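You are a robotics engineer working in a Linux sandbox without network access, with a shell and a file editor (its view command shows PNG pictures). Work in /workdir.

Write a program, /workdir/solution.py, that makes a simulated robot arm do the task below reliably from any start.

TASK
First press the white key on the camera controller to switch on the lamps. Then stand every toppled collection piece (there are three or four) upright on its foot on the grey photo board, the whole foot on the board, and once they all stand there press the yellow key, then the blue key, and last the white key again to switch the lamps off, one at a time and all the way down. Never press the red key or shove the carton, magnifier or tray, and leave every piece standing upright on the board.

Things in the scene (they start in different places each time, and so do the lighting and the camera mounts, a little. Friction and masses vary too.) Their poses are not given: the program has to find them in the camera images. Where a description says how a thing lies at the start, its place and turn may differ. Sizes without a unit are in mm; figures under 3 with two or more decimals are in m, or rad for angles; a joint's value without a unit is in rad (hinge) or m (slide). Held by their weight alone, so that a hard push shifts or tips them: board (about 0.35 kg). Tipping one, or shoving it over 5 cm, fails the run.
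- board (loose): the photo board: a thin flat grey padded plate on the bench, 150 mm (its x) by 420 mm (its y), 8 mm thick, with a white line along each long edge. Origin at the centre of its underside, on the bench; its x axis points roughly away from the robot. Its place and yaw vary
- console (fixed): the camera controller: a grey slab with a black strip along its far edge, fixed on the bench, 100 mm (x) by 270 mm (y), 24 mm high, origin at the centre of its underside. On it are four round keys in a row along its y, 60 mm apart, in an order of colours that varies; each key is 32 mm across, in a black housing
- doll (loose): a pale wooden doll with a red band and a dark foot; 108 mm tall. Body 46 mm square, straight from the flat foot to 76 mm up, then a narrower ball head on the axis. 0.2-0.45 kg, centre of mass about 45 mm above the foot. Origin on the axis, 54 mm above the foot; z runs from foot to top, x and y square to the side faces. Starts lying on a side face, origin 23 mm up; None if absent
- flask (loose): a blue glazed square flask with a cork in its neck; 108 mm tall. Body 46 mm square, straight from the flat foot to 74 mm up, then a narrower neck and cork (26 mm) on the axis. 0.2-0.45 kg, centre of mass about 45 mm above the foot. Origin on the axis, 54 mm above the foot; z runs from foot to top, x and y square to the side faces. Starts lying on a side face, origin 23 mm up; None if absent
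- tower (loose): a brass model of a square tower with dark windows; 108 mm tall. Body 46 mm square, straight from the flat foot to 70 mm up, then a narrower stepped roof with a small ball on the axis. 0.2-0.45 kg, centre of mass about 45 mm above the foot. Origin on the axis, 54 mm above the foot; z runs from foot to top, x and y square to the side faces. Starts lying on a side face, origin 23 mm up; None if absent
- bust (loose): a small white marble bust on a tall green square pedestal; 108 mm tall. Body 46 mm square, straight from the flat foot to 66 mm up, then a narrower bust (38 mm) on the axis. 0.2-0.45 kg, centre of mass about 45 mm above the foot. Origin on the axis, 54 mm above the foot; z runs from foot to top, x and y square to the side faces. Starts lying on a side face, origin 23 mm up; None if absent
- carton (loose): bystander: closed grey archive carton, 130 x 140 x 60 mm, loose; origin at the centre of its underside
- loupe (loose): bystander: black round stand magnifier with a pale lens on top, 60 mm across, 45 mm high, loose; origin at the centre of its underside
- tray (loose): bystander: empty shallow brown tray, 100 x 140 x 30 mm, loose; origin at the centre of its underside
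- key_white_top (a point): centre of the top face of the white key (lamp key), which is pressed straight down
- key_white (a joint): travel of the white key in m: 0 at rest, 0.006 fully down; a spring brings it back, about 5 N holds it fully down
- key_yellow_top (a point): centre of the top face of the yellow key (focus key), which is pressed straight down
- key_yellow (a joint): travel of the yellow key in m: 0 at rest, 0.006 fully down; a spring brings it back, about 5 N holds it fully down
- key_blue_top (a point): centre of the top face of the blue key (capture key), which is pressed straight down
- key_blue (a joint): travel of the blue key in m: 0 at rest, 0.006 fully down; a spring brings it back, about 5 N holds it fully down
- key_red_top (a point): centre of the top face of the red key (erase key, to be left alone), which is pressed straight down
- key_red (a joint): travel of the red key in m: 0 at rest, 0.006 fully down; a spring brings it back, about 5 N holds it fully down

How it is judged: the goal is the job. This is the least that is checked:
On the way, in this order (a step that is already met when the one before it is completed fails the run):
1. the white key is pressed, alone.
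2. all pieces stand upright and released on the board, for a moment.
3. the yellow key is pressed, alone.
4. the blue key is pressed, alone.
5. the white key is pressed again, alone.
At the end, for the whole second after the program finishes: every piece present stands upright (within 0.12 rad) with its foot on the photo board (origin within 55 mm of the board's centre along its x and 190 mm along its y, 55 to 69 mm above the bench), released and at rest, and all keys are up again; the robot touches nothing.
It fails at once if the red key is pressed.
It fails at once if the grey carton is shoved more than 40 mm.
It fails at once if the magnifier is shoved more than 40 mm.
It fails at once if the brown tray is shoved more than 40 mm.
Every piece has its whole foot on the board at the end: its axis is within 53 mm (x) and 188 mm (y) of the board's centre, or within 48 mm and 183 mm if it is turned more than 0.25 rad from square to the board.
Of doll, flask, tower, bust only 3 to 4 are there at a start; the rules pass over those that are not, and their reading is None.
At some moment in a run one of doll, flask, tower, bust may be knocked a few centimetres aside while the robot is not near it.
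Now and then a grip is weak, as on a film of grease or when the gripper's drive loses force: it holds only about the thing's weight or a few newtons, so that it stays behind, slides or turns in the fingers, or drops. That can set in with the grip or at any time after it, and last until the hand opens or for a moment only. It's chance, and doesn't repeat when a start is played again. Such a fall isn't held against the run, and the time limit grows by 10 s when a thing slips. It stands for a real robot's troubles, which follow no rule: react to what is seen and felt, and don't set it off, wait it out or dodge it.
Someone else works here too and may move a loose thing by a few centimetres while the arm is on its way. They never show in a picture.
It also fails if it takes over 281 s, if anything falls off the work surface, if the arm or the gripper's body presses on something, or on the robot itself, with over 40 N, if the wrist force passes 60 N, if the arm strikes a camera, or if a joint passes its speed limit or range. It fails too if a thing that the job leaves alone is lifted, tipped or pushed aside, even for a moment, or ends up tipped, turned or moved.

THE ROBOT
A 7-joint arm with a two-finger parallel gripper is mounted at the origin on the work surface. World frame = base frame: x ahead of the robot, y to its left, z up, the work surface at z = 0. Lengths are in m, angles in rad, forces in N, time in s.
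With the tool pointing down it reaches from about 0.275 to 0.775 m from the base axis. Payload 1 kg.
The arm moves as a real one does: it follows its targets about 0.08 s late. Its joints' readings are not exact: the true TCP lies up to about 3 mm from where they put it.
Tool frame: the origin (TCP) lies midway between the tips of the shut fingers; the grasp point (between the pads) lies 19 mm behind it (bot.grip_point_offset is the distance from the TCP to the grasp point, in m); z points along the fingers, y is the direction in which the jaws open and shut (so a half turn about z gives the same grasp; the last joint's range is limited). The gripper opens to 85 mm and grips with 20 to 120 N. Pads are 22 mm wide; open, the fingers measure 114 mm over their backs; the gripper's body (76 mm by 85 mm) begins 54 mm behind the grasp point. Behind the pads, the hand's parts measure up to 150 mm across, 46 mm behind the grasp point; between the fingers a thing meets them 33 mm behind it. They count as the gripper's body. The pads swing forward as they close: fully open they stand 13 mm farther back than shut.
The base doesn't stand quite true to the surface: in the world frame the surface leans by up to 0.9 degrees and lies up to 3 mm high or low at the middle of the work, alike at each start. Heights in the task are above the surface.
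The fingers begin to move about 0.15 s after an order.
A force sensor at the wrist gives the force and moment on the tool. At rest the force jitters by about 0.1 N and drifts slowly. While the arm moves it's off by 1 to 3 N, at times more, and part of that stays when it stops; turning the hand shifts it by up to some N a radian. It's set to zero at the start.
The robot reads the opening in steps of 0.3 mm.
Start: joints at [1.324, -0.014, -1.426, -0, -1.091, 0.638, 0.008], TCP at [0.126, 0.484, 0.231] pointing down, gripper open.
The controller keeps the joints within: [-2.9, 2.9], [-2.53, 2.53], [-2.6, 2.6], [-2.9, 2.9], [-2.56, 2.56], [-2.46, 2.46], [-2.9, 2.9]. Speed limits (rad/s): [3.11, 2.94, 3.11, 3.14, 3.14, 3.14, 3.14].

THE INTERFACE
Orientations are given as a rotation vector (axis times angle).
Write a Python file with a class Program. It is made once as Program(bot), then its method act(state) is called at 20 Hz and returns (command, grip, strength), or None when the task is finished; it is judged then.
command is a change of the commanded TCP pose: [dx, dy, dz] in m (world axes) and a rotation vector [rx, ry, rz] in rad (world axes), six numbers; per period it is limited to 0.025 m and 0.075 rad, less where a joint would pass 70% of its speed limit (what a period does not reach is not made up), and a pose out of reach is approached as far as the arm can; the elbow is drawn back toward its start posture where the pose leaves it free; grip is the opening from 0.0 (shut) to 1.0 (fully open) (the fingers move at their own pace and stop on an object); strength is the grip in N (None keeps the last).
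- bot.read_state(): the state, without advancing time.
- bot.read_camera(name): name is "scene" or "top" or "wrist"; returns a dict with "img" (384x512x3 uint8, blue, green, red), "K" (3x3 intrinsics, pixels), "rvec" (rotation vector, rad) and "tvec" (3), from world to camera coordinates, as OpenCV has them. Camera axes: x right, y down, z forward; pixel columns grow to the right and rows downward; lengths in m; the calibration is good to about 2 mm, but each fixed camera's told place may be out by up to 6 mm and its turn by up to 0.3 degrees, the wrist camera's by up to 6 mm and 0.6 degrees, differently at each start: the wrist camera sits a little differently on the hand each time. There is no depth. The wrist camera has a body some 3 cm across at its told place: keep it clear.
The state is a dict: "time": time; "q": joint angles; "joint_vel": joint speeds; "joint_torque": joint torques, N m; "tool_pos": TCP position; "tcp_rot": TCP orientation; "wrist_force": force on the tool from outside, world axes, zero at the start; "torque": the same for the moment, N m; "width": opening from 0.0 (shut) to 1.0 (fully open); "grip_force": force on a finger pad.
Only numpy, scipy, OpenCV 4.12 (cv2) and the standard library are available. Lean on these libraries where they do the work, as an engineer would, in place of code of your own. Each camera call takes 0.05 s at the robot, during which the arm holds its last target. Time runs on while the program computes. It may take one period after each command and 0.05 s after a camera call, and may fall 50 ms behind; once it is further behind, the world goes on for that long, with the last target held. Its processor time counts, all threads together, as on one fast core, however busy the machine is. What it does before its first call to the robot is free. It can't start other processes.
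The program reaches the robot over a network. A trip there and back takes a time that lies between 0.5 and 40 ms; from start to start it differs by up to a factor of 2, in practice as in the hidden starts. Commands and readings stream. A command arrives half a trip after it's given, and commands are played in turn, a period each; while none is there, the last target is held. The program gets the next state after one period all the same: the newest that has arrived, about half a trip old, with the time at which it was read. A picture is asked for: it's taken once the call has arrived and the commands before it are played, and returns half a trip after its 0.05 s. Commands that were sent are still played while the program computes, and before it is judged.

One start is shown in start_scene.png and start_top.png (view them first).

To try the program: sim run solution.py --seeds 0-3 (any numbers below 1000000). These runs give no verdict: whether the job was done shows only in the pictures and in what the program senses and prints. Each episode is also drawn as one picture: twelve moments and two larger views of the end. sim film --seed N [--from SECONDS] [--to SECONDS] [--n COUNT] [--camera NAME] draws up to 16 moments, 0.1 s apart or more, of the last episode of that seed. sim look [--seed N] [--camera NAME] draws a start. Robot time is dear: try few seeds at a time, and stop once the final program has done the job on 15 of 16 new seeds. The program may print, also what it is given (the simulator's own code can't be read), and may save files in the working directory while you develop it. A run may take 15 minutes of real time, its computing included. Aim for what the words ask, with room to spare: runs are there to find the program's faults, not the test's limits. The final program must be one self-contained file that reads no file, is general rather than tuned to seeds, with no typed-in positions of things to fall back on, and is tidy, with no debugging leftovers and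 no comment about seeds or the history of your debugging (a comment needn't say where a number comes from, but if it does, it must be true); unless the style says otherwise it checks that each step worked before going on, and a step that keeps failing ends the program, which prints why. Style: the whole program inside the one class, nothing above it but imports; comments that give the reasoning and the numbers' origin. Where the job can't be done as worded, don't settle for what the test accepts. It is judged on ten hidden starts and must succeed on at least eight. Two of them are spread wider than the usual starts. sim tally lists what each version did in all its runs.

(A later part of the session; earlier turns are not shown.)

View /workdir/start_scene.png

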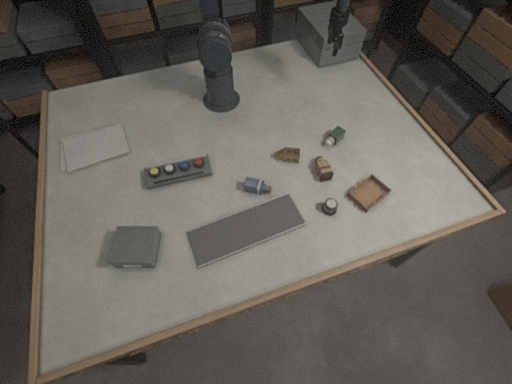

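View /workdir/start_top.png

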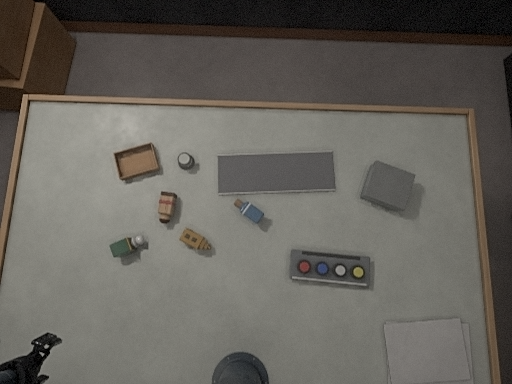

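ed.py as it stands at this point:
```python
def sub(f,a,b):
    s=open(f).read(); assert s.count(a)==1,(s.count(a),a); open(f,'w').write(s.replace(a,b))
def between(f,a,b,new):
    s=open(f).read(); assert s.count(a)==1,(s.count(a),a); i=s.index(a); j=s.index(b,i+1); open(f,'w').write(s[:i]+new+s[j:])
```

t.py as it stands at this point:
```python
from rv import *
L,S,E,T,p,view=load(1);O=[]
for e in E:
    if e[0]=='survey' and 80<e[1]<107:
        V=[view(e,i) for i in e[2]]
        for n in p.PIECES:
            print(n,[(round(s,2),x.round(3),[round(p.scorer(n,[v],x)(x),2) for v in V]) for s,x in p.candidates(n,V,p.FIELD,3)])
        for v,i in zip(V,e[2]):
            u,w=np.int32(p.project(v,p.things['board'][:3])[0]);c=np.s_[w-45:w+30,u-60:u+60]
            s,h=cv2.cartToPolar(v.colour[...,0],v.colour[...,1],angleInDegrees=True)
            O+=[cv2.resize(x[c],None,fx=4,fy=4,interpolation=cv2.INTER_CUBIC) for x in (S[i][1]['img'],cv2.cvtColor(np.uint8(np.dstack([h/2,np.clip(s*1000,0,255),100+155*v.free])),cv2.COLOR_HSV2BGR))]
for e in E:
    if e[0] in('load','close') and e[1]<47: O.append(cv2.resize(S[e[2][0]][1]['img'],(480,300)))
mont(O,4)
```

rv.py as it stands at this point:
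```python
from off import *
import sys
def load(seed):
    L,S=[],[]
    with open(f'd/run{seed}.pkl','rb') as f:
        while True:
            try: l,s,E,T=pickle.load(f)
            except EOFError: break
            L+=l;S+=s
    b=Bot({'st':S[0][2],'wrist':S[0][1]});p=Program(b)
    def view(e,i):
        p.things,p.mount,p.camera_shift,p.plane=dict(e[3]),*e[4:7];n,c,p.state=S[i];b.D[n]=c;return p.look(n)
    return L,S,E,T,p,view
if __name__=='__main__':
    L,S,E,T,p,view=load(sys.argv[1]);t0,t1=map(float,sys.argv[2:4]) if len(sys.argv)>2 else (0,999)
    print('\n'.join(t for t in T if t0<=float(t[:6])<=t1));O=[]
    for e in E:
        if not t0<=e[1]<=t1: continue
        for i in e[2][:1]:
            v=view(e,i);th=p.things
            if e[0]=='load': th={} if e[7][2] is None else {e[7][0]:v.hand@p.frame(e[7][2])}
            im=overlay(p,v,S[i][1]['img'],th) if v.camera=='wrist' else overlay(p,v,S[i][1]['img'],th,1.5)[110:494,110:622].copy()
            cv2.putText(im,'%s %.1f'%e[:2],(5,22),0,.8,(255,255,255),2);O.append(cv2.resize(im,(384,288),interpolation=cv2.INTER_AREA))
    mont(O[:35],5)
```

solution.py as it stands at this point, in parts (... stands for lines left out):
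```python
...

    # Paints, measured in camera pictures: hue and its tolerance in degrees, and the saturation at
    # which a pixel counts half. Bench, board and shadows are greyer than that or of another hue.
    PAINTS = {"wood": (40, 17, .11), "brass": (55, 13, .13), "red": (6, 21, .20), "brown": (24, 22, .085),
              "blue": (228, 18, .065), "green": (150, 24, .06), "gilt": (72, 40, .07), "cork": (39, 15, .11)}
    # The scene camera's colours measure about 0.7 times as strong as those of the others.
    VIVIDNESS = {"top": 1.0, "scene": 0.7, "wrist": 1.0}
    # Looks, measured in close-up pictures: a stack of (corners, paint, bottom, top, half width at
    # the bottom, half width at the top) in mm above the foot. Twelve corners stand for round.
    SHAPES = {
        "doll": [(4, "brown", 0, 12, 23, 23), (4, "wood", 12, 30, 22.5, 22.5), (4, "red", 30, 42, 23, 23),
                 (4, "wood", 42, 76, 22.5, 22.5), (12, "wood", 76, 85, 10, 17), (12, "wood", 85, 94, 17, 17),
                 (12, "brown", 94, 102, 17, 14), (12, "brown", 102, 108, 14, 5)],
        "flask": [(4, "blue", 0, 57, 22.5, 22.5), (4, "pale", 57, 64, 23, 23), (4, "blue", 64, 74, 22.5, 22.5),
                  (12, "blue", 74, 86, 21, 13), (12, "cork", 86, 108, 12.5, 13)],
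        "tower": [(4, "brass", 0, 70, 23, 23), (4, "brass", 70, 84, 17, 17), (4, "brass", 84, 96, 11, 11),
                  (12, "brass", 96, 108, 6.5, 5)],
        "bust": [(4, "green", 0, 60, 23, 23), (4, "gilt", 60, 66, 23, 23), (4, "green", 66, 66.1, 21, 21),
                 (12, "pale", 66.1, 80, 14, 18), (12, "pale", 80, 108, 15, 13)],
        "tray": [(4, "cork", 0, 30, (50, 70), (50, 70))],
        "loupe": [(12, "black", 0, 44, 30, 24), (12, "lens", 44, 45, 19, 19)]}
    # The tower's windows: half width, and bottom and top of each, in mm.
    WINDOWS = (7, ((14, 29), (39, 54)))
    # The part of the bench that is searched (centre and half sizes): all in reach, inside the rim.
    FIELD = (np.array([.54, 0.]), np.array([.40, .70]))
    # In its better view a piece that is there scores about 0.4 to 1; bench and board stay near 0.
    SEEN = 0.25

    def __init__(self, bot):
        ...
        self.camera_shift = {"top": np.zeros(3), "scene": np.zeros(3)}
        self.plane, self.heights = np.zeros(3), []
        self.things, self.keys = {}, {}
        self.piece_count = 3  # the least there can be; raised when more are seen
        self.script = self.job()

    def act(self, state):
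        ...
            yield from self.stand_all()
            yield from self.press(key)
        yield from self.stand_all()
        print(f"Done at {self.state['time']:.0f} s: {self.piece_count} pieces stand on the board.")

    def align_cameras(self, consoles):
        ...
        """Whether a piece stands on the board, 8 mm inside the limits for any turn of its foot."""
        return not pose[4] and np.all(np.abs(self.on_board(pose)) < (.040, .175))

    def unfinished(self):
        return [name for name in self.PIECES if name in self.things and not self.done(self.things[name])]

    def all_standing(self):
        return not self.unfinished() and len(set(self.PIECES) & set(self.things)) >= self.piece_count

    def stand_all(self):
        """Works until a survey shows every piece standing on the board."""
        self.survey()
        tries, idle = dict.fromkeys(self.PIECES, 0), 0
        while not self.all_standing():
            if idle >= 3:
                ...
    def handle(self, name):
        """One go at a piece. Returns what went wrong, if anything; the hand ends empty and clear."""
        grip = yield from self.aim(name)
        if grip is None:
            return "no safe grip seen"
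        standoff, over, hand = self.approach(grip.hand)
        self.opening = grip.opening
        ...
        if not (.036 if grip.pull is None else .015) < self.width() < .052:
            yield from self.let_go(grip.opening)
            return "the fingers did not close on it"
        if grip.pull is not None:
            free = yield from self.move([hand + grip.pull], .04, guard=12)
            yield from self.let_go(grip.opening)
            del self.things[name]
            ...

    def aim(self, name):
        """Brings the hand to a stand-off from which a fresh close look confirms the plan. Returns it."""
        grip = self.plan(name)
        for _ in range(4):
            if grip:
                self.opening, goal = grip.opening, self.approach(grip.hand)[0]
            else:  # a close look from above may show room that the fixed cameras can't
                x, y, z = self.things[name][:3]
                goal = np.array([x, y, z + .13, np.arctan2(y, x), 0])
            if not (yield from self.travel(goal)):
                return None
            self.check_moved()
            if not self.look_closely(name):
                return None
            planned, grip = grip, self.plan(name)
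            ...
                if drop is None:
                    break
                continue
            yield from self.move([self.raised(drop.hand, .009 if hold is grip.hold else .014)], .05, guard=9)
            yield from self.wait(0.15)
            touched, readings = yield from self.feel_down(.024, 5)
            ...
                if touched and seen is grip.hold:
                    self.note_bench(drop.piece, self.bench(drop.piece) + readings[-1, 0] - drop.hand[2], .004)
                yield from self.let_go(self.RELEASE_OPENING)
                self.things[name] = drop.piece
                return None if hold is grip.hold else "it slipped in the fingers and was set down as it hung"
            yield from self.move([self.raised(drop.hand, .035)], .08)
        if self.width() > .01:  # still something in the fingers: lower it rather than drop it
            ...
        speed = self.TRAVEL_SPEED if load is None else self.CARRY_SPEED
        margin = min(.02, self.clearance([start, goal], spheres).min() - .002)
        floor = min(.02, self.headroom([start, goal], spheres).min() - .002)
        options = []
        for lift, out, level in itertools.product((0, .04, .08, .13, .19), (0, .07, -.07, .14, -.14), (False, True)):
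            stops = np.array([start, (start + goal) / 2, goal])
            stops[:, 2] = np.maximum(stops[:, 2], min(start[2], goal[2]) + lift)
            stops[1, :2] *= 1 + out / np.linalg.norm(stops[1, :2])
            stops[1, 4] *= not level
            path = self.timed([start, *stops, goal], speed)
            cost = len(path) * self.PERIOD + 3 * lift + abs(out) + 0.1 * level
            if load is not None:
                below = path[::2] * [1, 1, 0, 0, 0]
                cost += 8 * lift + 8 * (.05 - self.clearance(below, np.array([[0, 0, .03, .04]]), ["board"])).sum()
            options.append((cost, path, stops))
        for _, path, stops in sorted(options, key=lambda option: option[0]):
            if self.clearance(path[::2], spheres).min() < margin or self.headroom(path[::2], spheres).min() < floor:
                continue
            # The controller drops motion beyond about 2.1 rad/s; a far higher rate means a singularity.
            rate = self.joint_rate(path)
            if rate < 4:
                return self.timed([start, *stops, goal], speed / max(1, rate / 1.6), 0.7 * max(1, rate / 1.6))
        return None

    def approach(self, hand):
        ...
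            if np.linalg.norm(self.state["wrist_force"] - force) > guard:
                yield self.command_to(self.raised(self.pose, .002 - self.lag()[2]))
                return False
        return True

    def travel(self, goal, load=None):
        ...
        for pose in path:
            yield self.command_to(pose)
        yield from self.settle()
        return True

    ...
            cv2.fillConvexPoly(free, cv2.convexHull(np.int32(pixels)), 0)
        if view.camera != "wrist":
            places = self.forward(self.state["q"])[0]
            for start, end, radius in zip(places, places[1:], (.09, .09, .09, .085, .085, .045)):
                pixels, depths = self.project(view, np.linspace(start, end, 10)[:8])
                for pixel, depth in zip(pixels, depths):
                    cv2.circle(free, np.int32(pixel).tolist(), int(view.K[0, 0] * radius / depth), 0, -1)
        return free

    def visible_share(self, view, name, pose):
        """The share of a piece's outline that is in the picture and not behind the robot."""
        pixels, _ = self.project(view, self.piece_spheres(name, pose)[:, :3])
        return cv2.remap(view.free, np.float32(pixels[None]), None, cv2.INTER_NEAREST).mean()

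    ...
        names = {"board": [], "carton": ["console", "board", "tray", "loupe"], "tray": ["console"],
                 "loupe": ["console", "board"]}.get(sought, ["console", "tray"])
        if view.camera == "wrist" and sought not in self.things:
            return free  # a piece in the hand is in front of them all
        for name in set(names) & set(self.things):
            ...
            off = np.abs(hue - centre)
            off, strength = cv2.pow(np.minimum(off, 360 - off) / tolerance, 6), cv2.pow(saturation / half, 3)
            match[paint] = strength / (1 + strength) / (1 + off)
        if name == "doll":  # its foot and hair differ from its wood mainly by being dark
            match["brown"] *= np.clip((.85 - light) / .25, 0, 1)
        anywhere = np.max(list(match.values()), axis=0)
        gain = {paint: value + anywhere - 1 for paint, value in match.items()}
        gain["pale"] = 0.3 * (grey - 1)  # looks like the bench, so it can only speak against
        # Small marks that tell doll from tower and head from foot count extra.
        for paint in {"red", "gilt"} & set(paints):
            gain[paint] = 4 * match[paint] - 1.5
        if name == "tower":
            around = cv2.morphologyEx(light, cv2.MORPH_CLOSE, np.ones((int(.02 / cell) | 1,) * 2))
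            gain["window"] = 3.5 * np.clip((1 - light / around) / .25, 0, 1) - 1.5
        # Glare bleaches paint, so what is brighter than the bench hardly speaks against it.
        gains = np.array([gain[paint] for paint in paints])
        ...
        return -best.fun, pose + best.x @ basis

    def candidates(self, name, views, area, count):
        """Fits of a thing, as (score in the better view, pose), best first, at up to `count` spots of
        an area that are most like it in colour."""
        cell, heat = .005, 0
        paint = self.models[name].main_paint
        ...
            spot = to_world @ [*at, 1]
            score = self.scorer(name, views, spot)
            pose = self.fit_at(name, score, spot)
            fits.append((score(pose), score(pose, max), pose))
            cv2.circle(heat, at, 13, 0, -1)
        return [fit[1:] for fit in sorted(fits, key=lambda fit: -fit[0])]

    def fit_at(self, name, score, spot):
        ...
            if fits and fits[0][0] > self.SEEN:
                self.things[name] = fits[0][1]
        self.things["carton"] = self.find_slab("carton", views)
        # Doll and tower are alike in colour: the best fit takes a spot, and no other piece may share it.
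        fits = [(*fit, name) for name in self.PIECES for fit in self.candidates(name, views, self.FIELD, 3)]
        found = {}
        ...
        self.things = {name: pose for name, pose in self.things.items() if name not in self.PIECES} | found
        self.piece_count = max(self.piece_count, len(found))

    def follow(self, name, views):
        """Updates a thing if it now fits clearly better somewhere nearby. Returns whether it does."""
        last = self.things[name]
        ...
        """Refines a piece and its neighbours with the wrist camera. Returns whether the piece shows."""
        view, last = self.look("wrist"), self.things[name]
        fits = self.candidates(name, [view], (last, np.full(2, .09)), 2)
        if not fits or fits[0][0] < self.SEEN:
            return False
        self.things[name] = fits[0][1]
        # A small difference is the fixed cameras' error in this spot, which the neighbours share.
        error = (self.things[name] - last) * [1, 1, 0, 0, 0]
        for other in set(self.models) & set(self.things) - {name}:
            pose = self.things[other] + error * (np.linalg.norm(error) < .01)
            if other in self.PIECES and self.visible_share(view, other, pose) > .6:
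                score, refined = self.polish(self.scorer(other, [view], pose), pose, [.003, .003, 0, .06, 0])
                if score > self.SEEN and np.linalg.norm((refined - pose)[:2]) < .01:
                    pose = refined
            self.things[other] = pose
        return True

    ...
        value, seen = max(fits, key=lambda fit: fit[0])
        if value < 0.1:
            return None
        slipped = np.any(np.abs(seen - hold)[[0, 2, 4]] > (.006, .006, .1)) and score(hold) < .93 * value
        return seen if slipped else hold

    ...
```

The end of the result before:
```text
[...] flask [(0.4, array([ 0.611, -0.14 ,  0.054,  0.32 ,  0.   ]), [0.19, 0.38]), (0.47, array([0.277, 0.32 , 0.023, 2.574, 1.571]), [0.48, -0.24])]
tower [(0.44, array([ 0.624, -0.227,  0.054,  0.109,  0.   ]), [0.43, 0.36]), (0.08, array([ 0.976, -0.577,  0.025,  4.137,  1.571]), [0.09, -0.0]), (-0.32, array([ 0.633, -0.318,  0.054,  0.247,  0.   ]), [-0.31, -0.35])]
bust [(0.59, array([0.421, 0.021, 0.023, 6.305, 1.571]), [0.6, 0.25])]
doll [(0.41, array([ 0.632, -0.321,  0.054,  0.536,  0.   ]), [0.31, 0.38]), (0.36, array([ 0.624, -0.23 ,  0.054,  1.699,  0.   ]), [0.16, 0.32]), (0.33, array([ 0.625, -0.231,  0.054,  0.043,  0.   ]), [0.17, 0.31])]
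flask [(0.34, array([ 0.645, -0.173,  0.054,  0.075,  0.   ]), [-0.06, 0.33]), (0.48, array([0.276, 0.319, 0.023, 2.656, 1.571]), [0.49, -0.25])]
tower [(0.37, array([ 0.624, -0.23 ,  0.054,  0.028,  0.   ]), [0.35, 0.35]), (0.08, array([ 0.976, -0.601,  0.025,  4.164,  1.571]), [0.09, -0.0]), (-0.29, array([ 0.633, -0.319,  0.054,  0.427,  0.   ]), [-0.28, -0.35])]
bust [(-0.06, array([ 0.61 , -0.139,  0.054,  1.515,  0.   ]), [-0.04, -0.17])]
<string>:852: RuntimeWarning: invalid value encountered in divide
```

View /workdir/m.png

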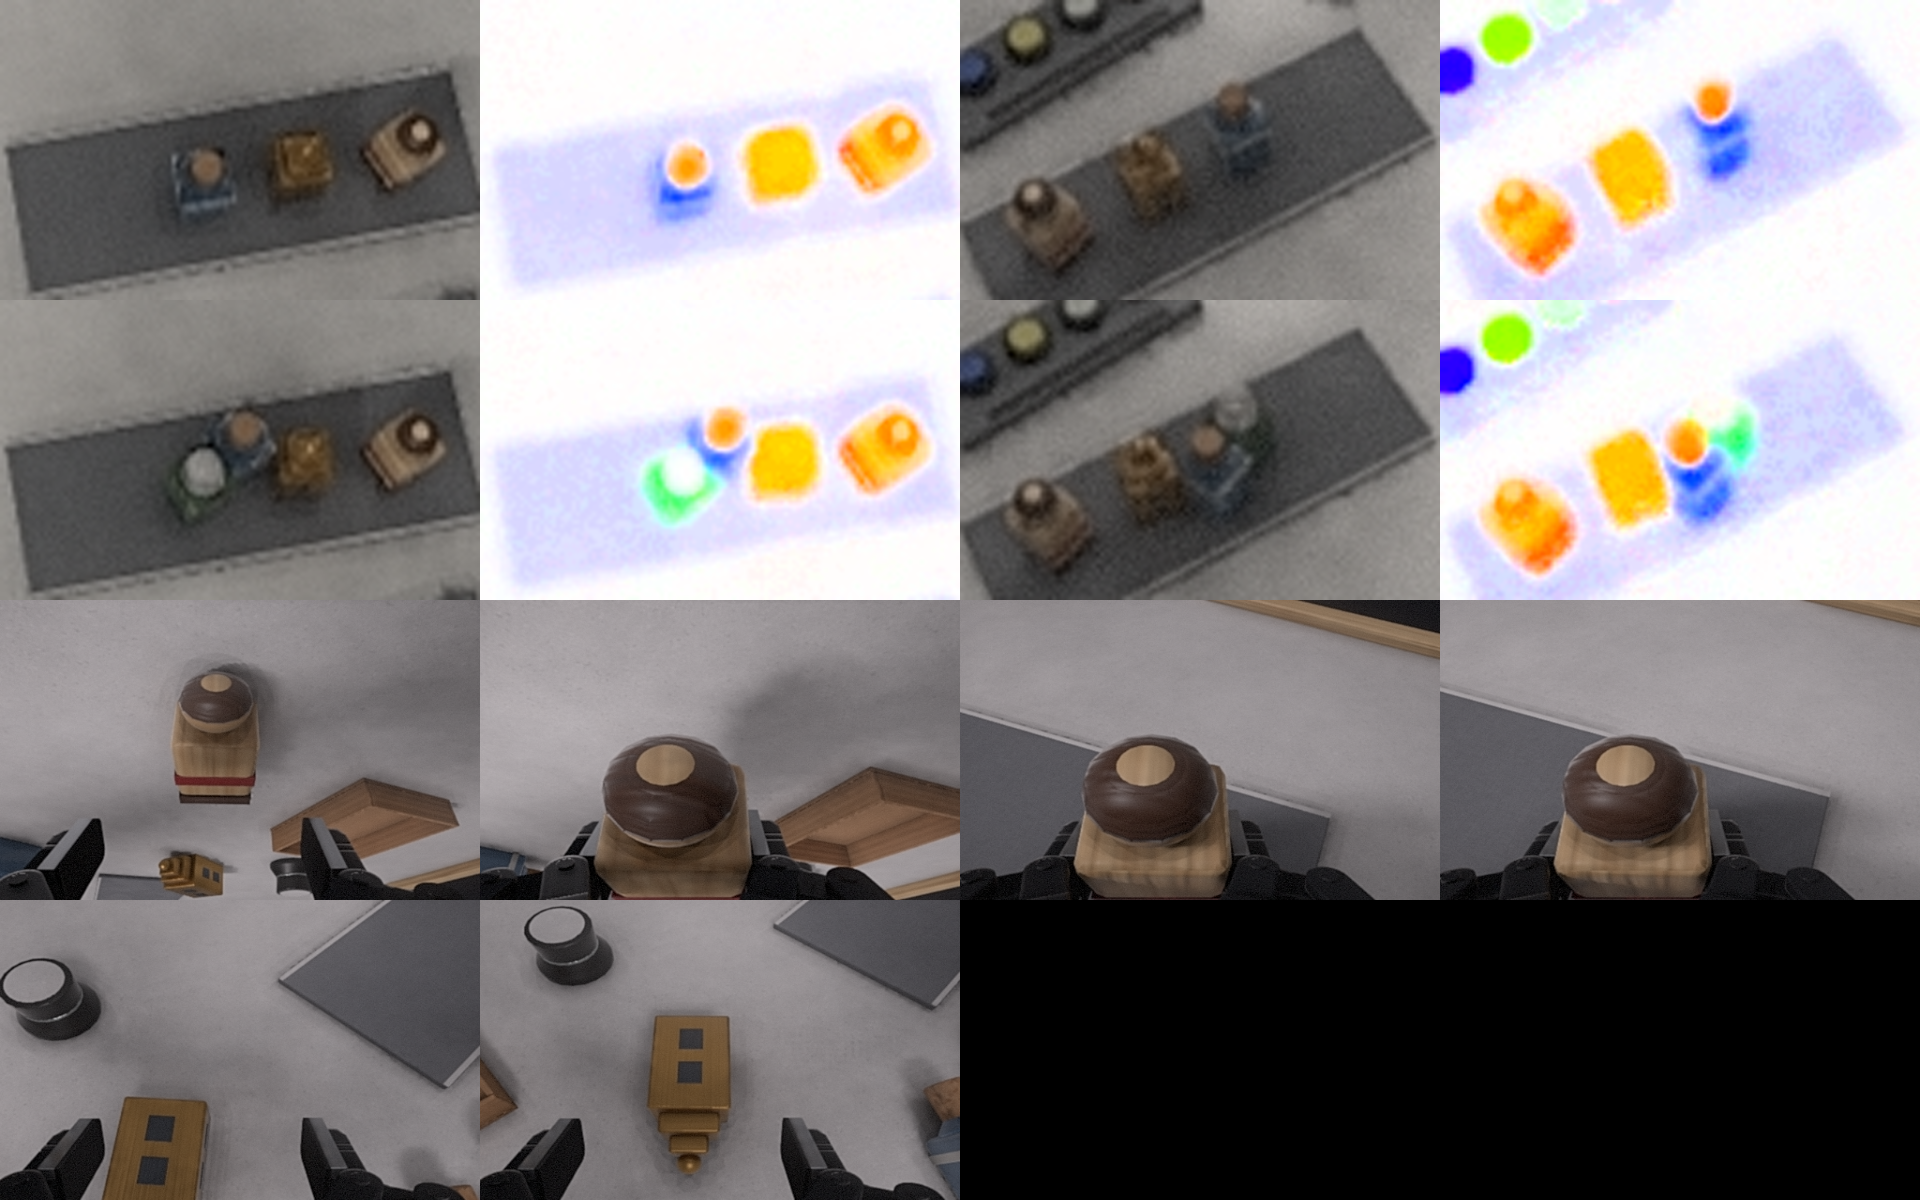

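```bash
cd /workdir; cat > e.py <<'E'
from ed import *
f='solution.py'
between(f,'            for start, end, radius in zip(places','        return free','''            # Balls along the links, and larger ones for the motors that stick out beside the joints.
            ends = np.vstack([places[1:6], places[6] + .1 * view.hand[:3, 2]])
            links = np.linspace(places[:6], ends, 9).reshape(-1, 3)
            radii = np.r_[np.tile((.09, .09, .09, .085, .085, .055), 9), [.125] * 5]
            for pixel, depth, radius in zip(*self.project(view, np.vstack([links, places[1:6]])), radii):
                cv2.circle(free, np.int32(pixel).tolist(), int(view.K[0, 0] * radius / depth), 0, -1)
''')
sub(f,'''(4, "wood", 42, 76, 22.5, 22.5), (12, "wood", 76, 85, 10, 17), (12, "wood", 85, 94, 17, 17),
                 (12, "brown", 94, 102, 17, 14), (12, "brown", 102, 108, 14, 5)],''','''(4, "wood", 42, 73, 22, 22), (4, "wood", 73, 76, 22, 20), (12, "wood", 76, 87, 10, 17.5),
                 (12, "wood", 87, 95, 17.5, 18), (12, "brown", 95, 102, 18.5, 16), (12, "brown", 102, 107.5, 16, 9),
                 (12, "wood", 107.5, 108, 7, 7)],''')
sub(f,'(4, "wood", 12, 30, 22.5, 22.5)','(4, "wood", 12, 30, 22, 22)')
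sub(f,'(12, "pale", 66.1, 80, 14, 18), (12, "pale", 80, 108, 15, 13)]','(12, "marble", 66.1, 80, 13, 18), (12, "marble", 80, 99, 14, 15), (12, "marble", 99, 108, 15, 7)]')
sub(f,'(12, "black", 0, 44, 30, 24),','(12, "black", 0, 20, 30, 23), (12, "black", 20, 44, 23, 25),')
sub(f,'"wood": (40, 17, .11)','"wood": (39, 14, .10)');sub(f,'"brown": (24, 22, .085)','"brown": (22, 21, .07)')
sub(f,'"green": (150, 24, .06)','"green": (152, 32, .055)');sub(f,'"brass": (55, 13, .13)','"brass": (55, 13, .115)')
sub(f,'''        for paint in {"red", "gilt"} & set(paints):
            gain[paint] = 4 * match[paint] - 1.5
''','''        if name == "doll":
            gain["red"] = 4 * match["red"] - 1.5
        if name == "bust":  # the marble stands out only where it has the dark board behind it
            gain["gilt"] += 1.5 * match["gilt"]
            around = cv2.morphologyEx(light, cv2.MORPH_OPEN, np.ones((int(.04 / cell) | 1,) * 2))
            gain["marble"] = gain["pale"] + 0.7 * grey * np.clip((light / (around + .01) - 1.25) / .25, 0, 1)
''')
sub(f,'light / around','light / (around + .01)')
sub(f,'(np.array([.54, 0.]), np.array([.40, .70]))','(np.array([.53, 0.]), np.array([.38, .70]))')
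sub(f,'''            fits.append((score(pose), score(pose, max), pose))''','''            # Glare seldom spoils two views at once, so the better one counts more.
            fits.append(((score(pose) + score(pose, max)) / 2, pose))''')
sub(f,'return [fit[1:] for fit in sorted(fits, key=lambda fit: -fit[0])]','return sorted(fits, key=lambda fit: -fit[0])')
sub(f,'as (score in the better view, pose), best first, at up to `count` spots of\n        an area','as (score, pose), best first, at up to `count` spots of\n        an area')
between(f,'        # Doll and tower are alike','    def follow','''        options = []
        for name in self.PIECES:
            fits = self.candidates(name, views, self.FIELD, 3)
            if name in self.things:  # less evidence will do for a piece that is still as it was
                last = self.things[name]
                fits = [(value + .2 * (np.linalg.norm((pose - last)[:3]) < .018), pose) for value, pose in fits]
            options.append([fit for fit in fits if fit[0] > self.SEEN] + [(0, None)])

        # Doll and tower are alike in colour, so choose for all pieces together, no two on one spot.
        def worth(choice):
            pairs = itertools.combinations([pose[:2] for _, pose in choice if pose is not None], 2)
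            return sum(value for value, _ in choice) * all(np.linalg.norm(a - b) > .038 for a, b in pairs)

        chosen = max(itertools.product(*options), key=worth)
        found = {name: pose for name, (_, pose) in zip(self.PIECES, chosen) if pose is not None}
        # A piece that does not show stays an obstacle where it was, until the wrist camera has looked.
        self.unseen = set(self.PIECES) & set(self.things) - set(found)
        self.things.update(found)

''')
sub(f,'''        if not fits or fits[0][0] < self.SEEN:
            return False
        self.things[name] = fits[0][1]
''','''        self.unseen.discard(name)
        if not fits or fits[0][0] < self.SEEN:
            del self.things[name]
            return False
        self.things[name] = fits[0][1]
''')
between(f,'        # A small difference is','        return True','''        for other in set(self.models) & set(self.things) - {name}:
            pose = self.things[other]
            if np.linalg.norm((pose - last)[:2]) < .16 and self.visible_share(view, other, pose) > .6:
                value, refined = self.polish(self.scorer(other, [view], pose), pose, [.003, .003, 0, .06, 0])
                if value > self.SEEN and np.linalg.norm((refined - pose)[:2]) < .01:
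                    self.things[other] = refined
''')
sub(f,'''share of a piece's outline that is in the picture and not behind the robot."""
        pixels, _ = self.project(view, self.piece_spheres(name, pose)[:, :3])''','''share of a thing's corners that are in the picture and not behind the robot."""
        pixels, _ = self.project(view, self.transform(self.frame(pose), self.models[name].corners[:, :3]))''')
sub(f,'''        self.piece_count = 3  # the least there can be; raised when more are seen
''','''        self.unseen, self.gripped = set(), set()
''')
sub(f,'{self.piece_count} pieces','{len(set(self.PIECES) & set(self.things))} pieces')
between(f,'    def unfinished','    def stand_all','''    def unfinished(self):
        return [name for name in self.PIECES
                if name in self.things and (name in self.unseen or not self.done(self.things[name]))]

    def all_standing(self):
        """Whether at least three pieces are in sight, among them all that were ever held, and all are done."""
        present = set(self.PIECES) & set(self.things)
        return len(present) >= 3 and present >= self.gripped and not self.unfinished()

''')
sub(f,'''        if grip.pull is not None:
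            free''','''        self.gripped.add(name)
        if grip.pull is not None:
            free''')
sub(f,'''                self.things[name] = drop.piece
''','''                self.things[name] = self.resting(name, drop.piece, drop.piece[3] + np.pi * (drop.piece[4] < 0),
                                                 np.pi / 2 * bool(drop.piece[4]))
                self.unseen.add(name)
''')
sub(f,'''        if grip is None:
            return "no safe grip seen"''','''        if grip is None:
            return "no safe grip" if name in self.unfinished() else None if name in self.things else "not there"''')
sub(f,'''        grip = self.plan(name)
        for _''','''        grip = None if name in self.unseen else self.plan(name)
        for _''')
sub(f,'may show room that the fixed cameras can\'t','may show what the fixed cameras can\'t')
sub(f,'if not self.look_closely(name):','if not self.look_closely(name) or self.done(self.things[name]):')
sub(f,'> (.006, .006, .1)) and score(hold) < .93 * value','> (.007, .007, .1)) and score(hold) < .92 * value')
sub(f,'.009 if hold is grip.hold else .014','.010 if hold is grip.hold else .015')
sub(f,'    # In its better view a piece that is there scores about 0.4 to 1; bench and board stay near 0.\n    SEEN = 0.25','    # A piece that is there scores about 0.3 to 1; bench and board stay below 0.1.\n    SEEN = 0.2')
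E
python3 e.py; python3 t.py; python3 off.py | grep tray; cat > t2.py <<'E'
from rv import *
for seed in sys.argv[1:]:
  L,S,E,T,p,view=load(seed)
  for e in E:
    if e[0]=='load':
        v=view(e,e[2][0]);n,h,_=e[7];sc=p.scorer(n,[v],p.transform(v.hand,np.array([[0,0,.0187]]))[0],carrier=v.hand)
        val,x=max((p.polish(sc,h+[0,0,0,0,t],[.005,0,-.005,0,.12]) for t in (0,.4,-.4,.8,-.8)),key=lambda f:f[0]);print(seed,round(e[1],1),n,round(h[4],2),round(sc(h),2),round(val,2),(x-h)[[0,2,4]])
    if e[0]=='close' and e[7] in e[3]:
        v=view(e,e[2][0]);n=e[7];print('close',n,[(round(a,2),b-p.things[n]) for a,b in p.candidates(n,[v],(p.things[n],np.full(2,.09)),1)])
E
python3 t2.py 1
```

View /workdir/m.png

```text
doll [(0.4, array([ 0.633, -0.321,  0.054,  0.463,  0.   ]), [0.34, 0.4]), (0.22, array([ 0.625, -0.228,  0.054,  0.18 ,  0.   ]), [0.12, 0.22]), (0.0, array([ 0.607, -0.3  ,  0.032,  9.591,  1.571]), [-0.74, -0.41])]
flask [(0.35, array([ 0.61 , -0.14 ,  0.054,  0.305,  0.   ]), [0.2, 0.38]), (0.1, array([0.285, 0.322, 0.023, 8.787, 1.571]), [0.21, -0.24])]
tower [(0.46, array([ 0.624, -0.227,  0.054,  0.085,  0.   ]), [0.46, 0.41]), (0.32, array([ 0.622, -0.23 ,  0.054, -0.638,  0.   ]), [0.34, 0.22]), (-0.29, array([ 0.633, -0.318,  0.054,  0.249,  0.   ]), [-0.27, -0.32])]
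bust [(0.56, array([0.421, 0.021, 0.023, 6.335, 1.571]), [0.65, 0.33])]
doll [(0.42, array([ 0.632, -0.321,  0.054,  0.529,  0.   ]), [0.33, 0.41]), (0.23, array([ 0.625, -0.23 ,  0.054,  1.686,  0.   ]), [0.06, 0.26]), (0.22, array([ 0.624, -0.23 ,  0.054,  0.012,  0.   ]), [0.05, 0.25])]
flask [(0.24, array([ 0.644, -0.173,  0.054,  0.079,  0.   ]), [-0.06, 0.33]), (0.11, array([0.286, 0.321, 0.023, 8.796, 1.571]), [0.23, -0.24])]
tower [(0.43, array([ 0.623, -0.228,  0.054, -1.59 ,  0.   ]), [0.37, 0.41]), (0.42, array([ 0.624, -0.229,  0.054,  0.005,  0.   ]), [0.37, 0.4]), (-0.26, array([ 0.631, -0.32 ,  0.054,  0.434,  0.   ]), [-0.23, -0.34])]
bust [(0.22, array([ 0.61 , -0.141,  0.054,  2.087,  0.   ]), [0.25, 0.05])]
tray [2.57, 2.28] loupe [0.41, 0.17, -0.02, -0.12, -0.14] doll [0.63, 0.14, 0.12] flask [0.38] tower [0.85, 0.83, -0.12] bust [0.56] t 0.7374639511108398
tray [2.03, 1.8] loupe [0.32, 0.12, 0.1, -0.07, -0.14] doll [-0.31, -0.49] flask [0.34, 0.34] tower [0.88, 0.86, 0.74] bust [0.5] t 0.7535862922668457
tray [2.32, 2.09] loupe [0.43, 0.28, 0.27, 0.27, 0.04, 0.0] doll [0.69, 0.68, 0.0] flask [] tower [0.81, 0.81, 0.79] bust [0.65] t 0.719588041305542
tray [2.09, 2.08] loupe [0.35, 0.02] doll [0.81, 0.81, -0.69] flask [0.55] tower [-0.22] bust [0.53] t 0.6191959381103516
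tray [2.48, 2.27] loupe [0.38, 0.21, 0.14, 0.09, 0.05] doll [0.95, 0.95, 0.3] flask [0.55, 0.54] tower [0.89, 0.87] bust [0.71] t 0.7884056568145752
tray [2.42, 2.18] loupe [0.35, 0.09, 0.09, 0.06, 0.03, 0.0] doll [0.84, 0.83, -0.23] flask [0.53, 0.52] tower [1.0, 0.96, -0.16] bust [0.69] t 0.848139762878418
tray [2.37, 2.2] loupe [0.38, 0.15, 0.12, 0.07] doll [0.7, 0.7, 0.0] flask [0.48, 0.02, 0.02] tower [0.76, 0.74] bust [0.63] t 0.839169979095459
tray [2.0, 1.8] loupe [0.42, 0.18, 0.15, -0.08, -0.13, -0.17] doll [0.66, 0.65, -0.68] flask [0.61, 0.6] tower [0.73, 0.71, -0.33] bust [0.59] t 0.8528990745544434
tray [2.2, 1.96] loupe [0.39, 0.19, 0.09, 0.02, 0.02, -0.11] doll [0.8, 0.8, 0.0] flask [0.53, 0.53] tower [0.84, 0.83, -0.0] bust [0.7] t 0.8518180847167969
tray [2.51, 2.31] loupe [0.43, 0.28, 0.27, 0.04, 0.03, -0.13] doll [0.96, 0.94, 0.0] flask [0.64, 0.63, -0.09] tower [0.94, 0.93, 0.91] bust [0.62] t 0.9230117797851562
tray [2.46, 2.13] loupe [0.4, 0.06, -0.33] doll [0.66, 0.65, -0.49] flask [0.59, 0.59] tower [] bust [0.62] t 0.6751577854156494
close doll [(0.59, array([-0.    , -0.0002, -0.    , -6.2877,  0.    ]))]
1 27.9 doll 0.95 0.4 0.47 [-0.0007  0.0031  0.0284]
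1 32.2 doll 0.95 0.34 0.41 [-0.0003  0.0037  0.0207]
1 35.4 doll 0.95 0.34 0.4 [-0.0004  0.0032  0.0209]
close tower [(0.7, array([-0.    ,  0.0002, -0.    ,  6.2778,  0.    ]))]
close tower [(0.86, array([-0.0002,  0.0002, -0.    , -6.2878,  0.    ]))]
1 51.8 tower -0.81 0.7 0.72 [-0.002  -0.0011  0.0502]
1 57.3 tower -0.81 0.7 0.72 [-0.0019 -0.0013  0.0401]
1 58.6 tower -0.81 0.7 0.72 [-0.0019 -0.0013  0.0401]
1 61.3 tower -0.81 0.7 0.72 [-0.0017 -0.0004  0.0483]
close flask [(0.28, array([ 0.0007, -0.0001,  0.    , -0.0047,  0.    ]))]
1 74.5 flask 1.31 0.43 0.44 [-0.0023 -0.005  -0.0138]
1 78.0 flask 1.31 0.61 0.62 [ 0.0014 -0.0032 -0.0875]
1 80.9 flask 1.31 0.61 0.62 [ 0.0024 -0.0022 -0.094 ]
close bust [(0.74, array([-0.0002,  0.    ,  0.    , -0.0031,  0.    ]))]
1 94.1 bust 0.95 0.17 0.27 [ 0.0021  0.0015 -0.1064]
1 97.5 bust 0.95 0.36 0.47 [ 0.0065  0.007  -0.0998]
1 100.6 bust 0.95 0.36 0.48 [ 0.0092  0.0096 -0.1169]
close flask []
close flask []
close flask []
close flask []
close flask []
```

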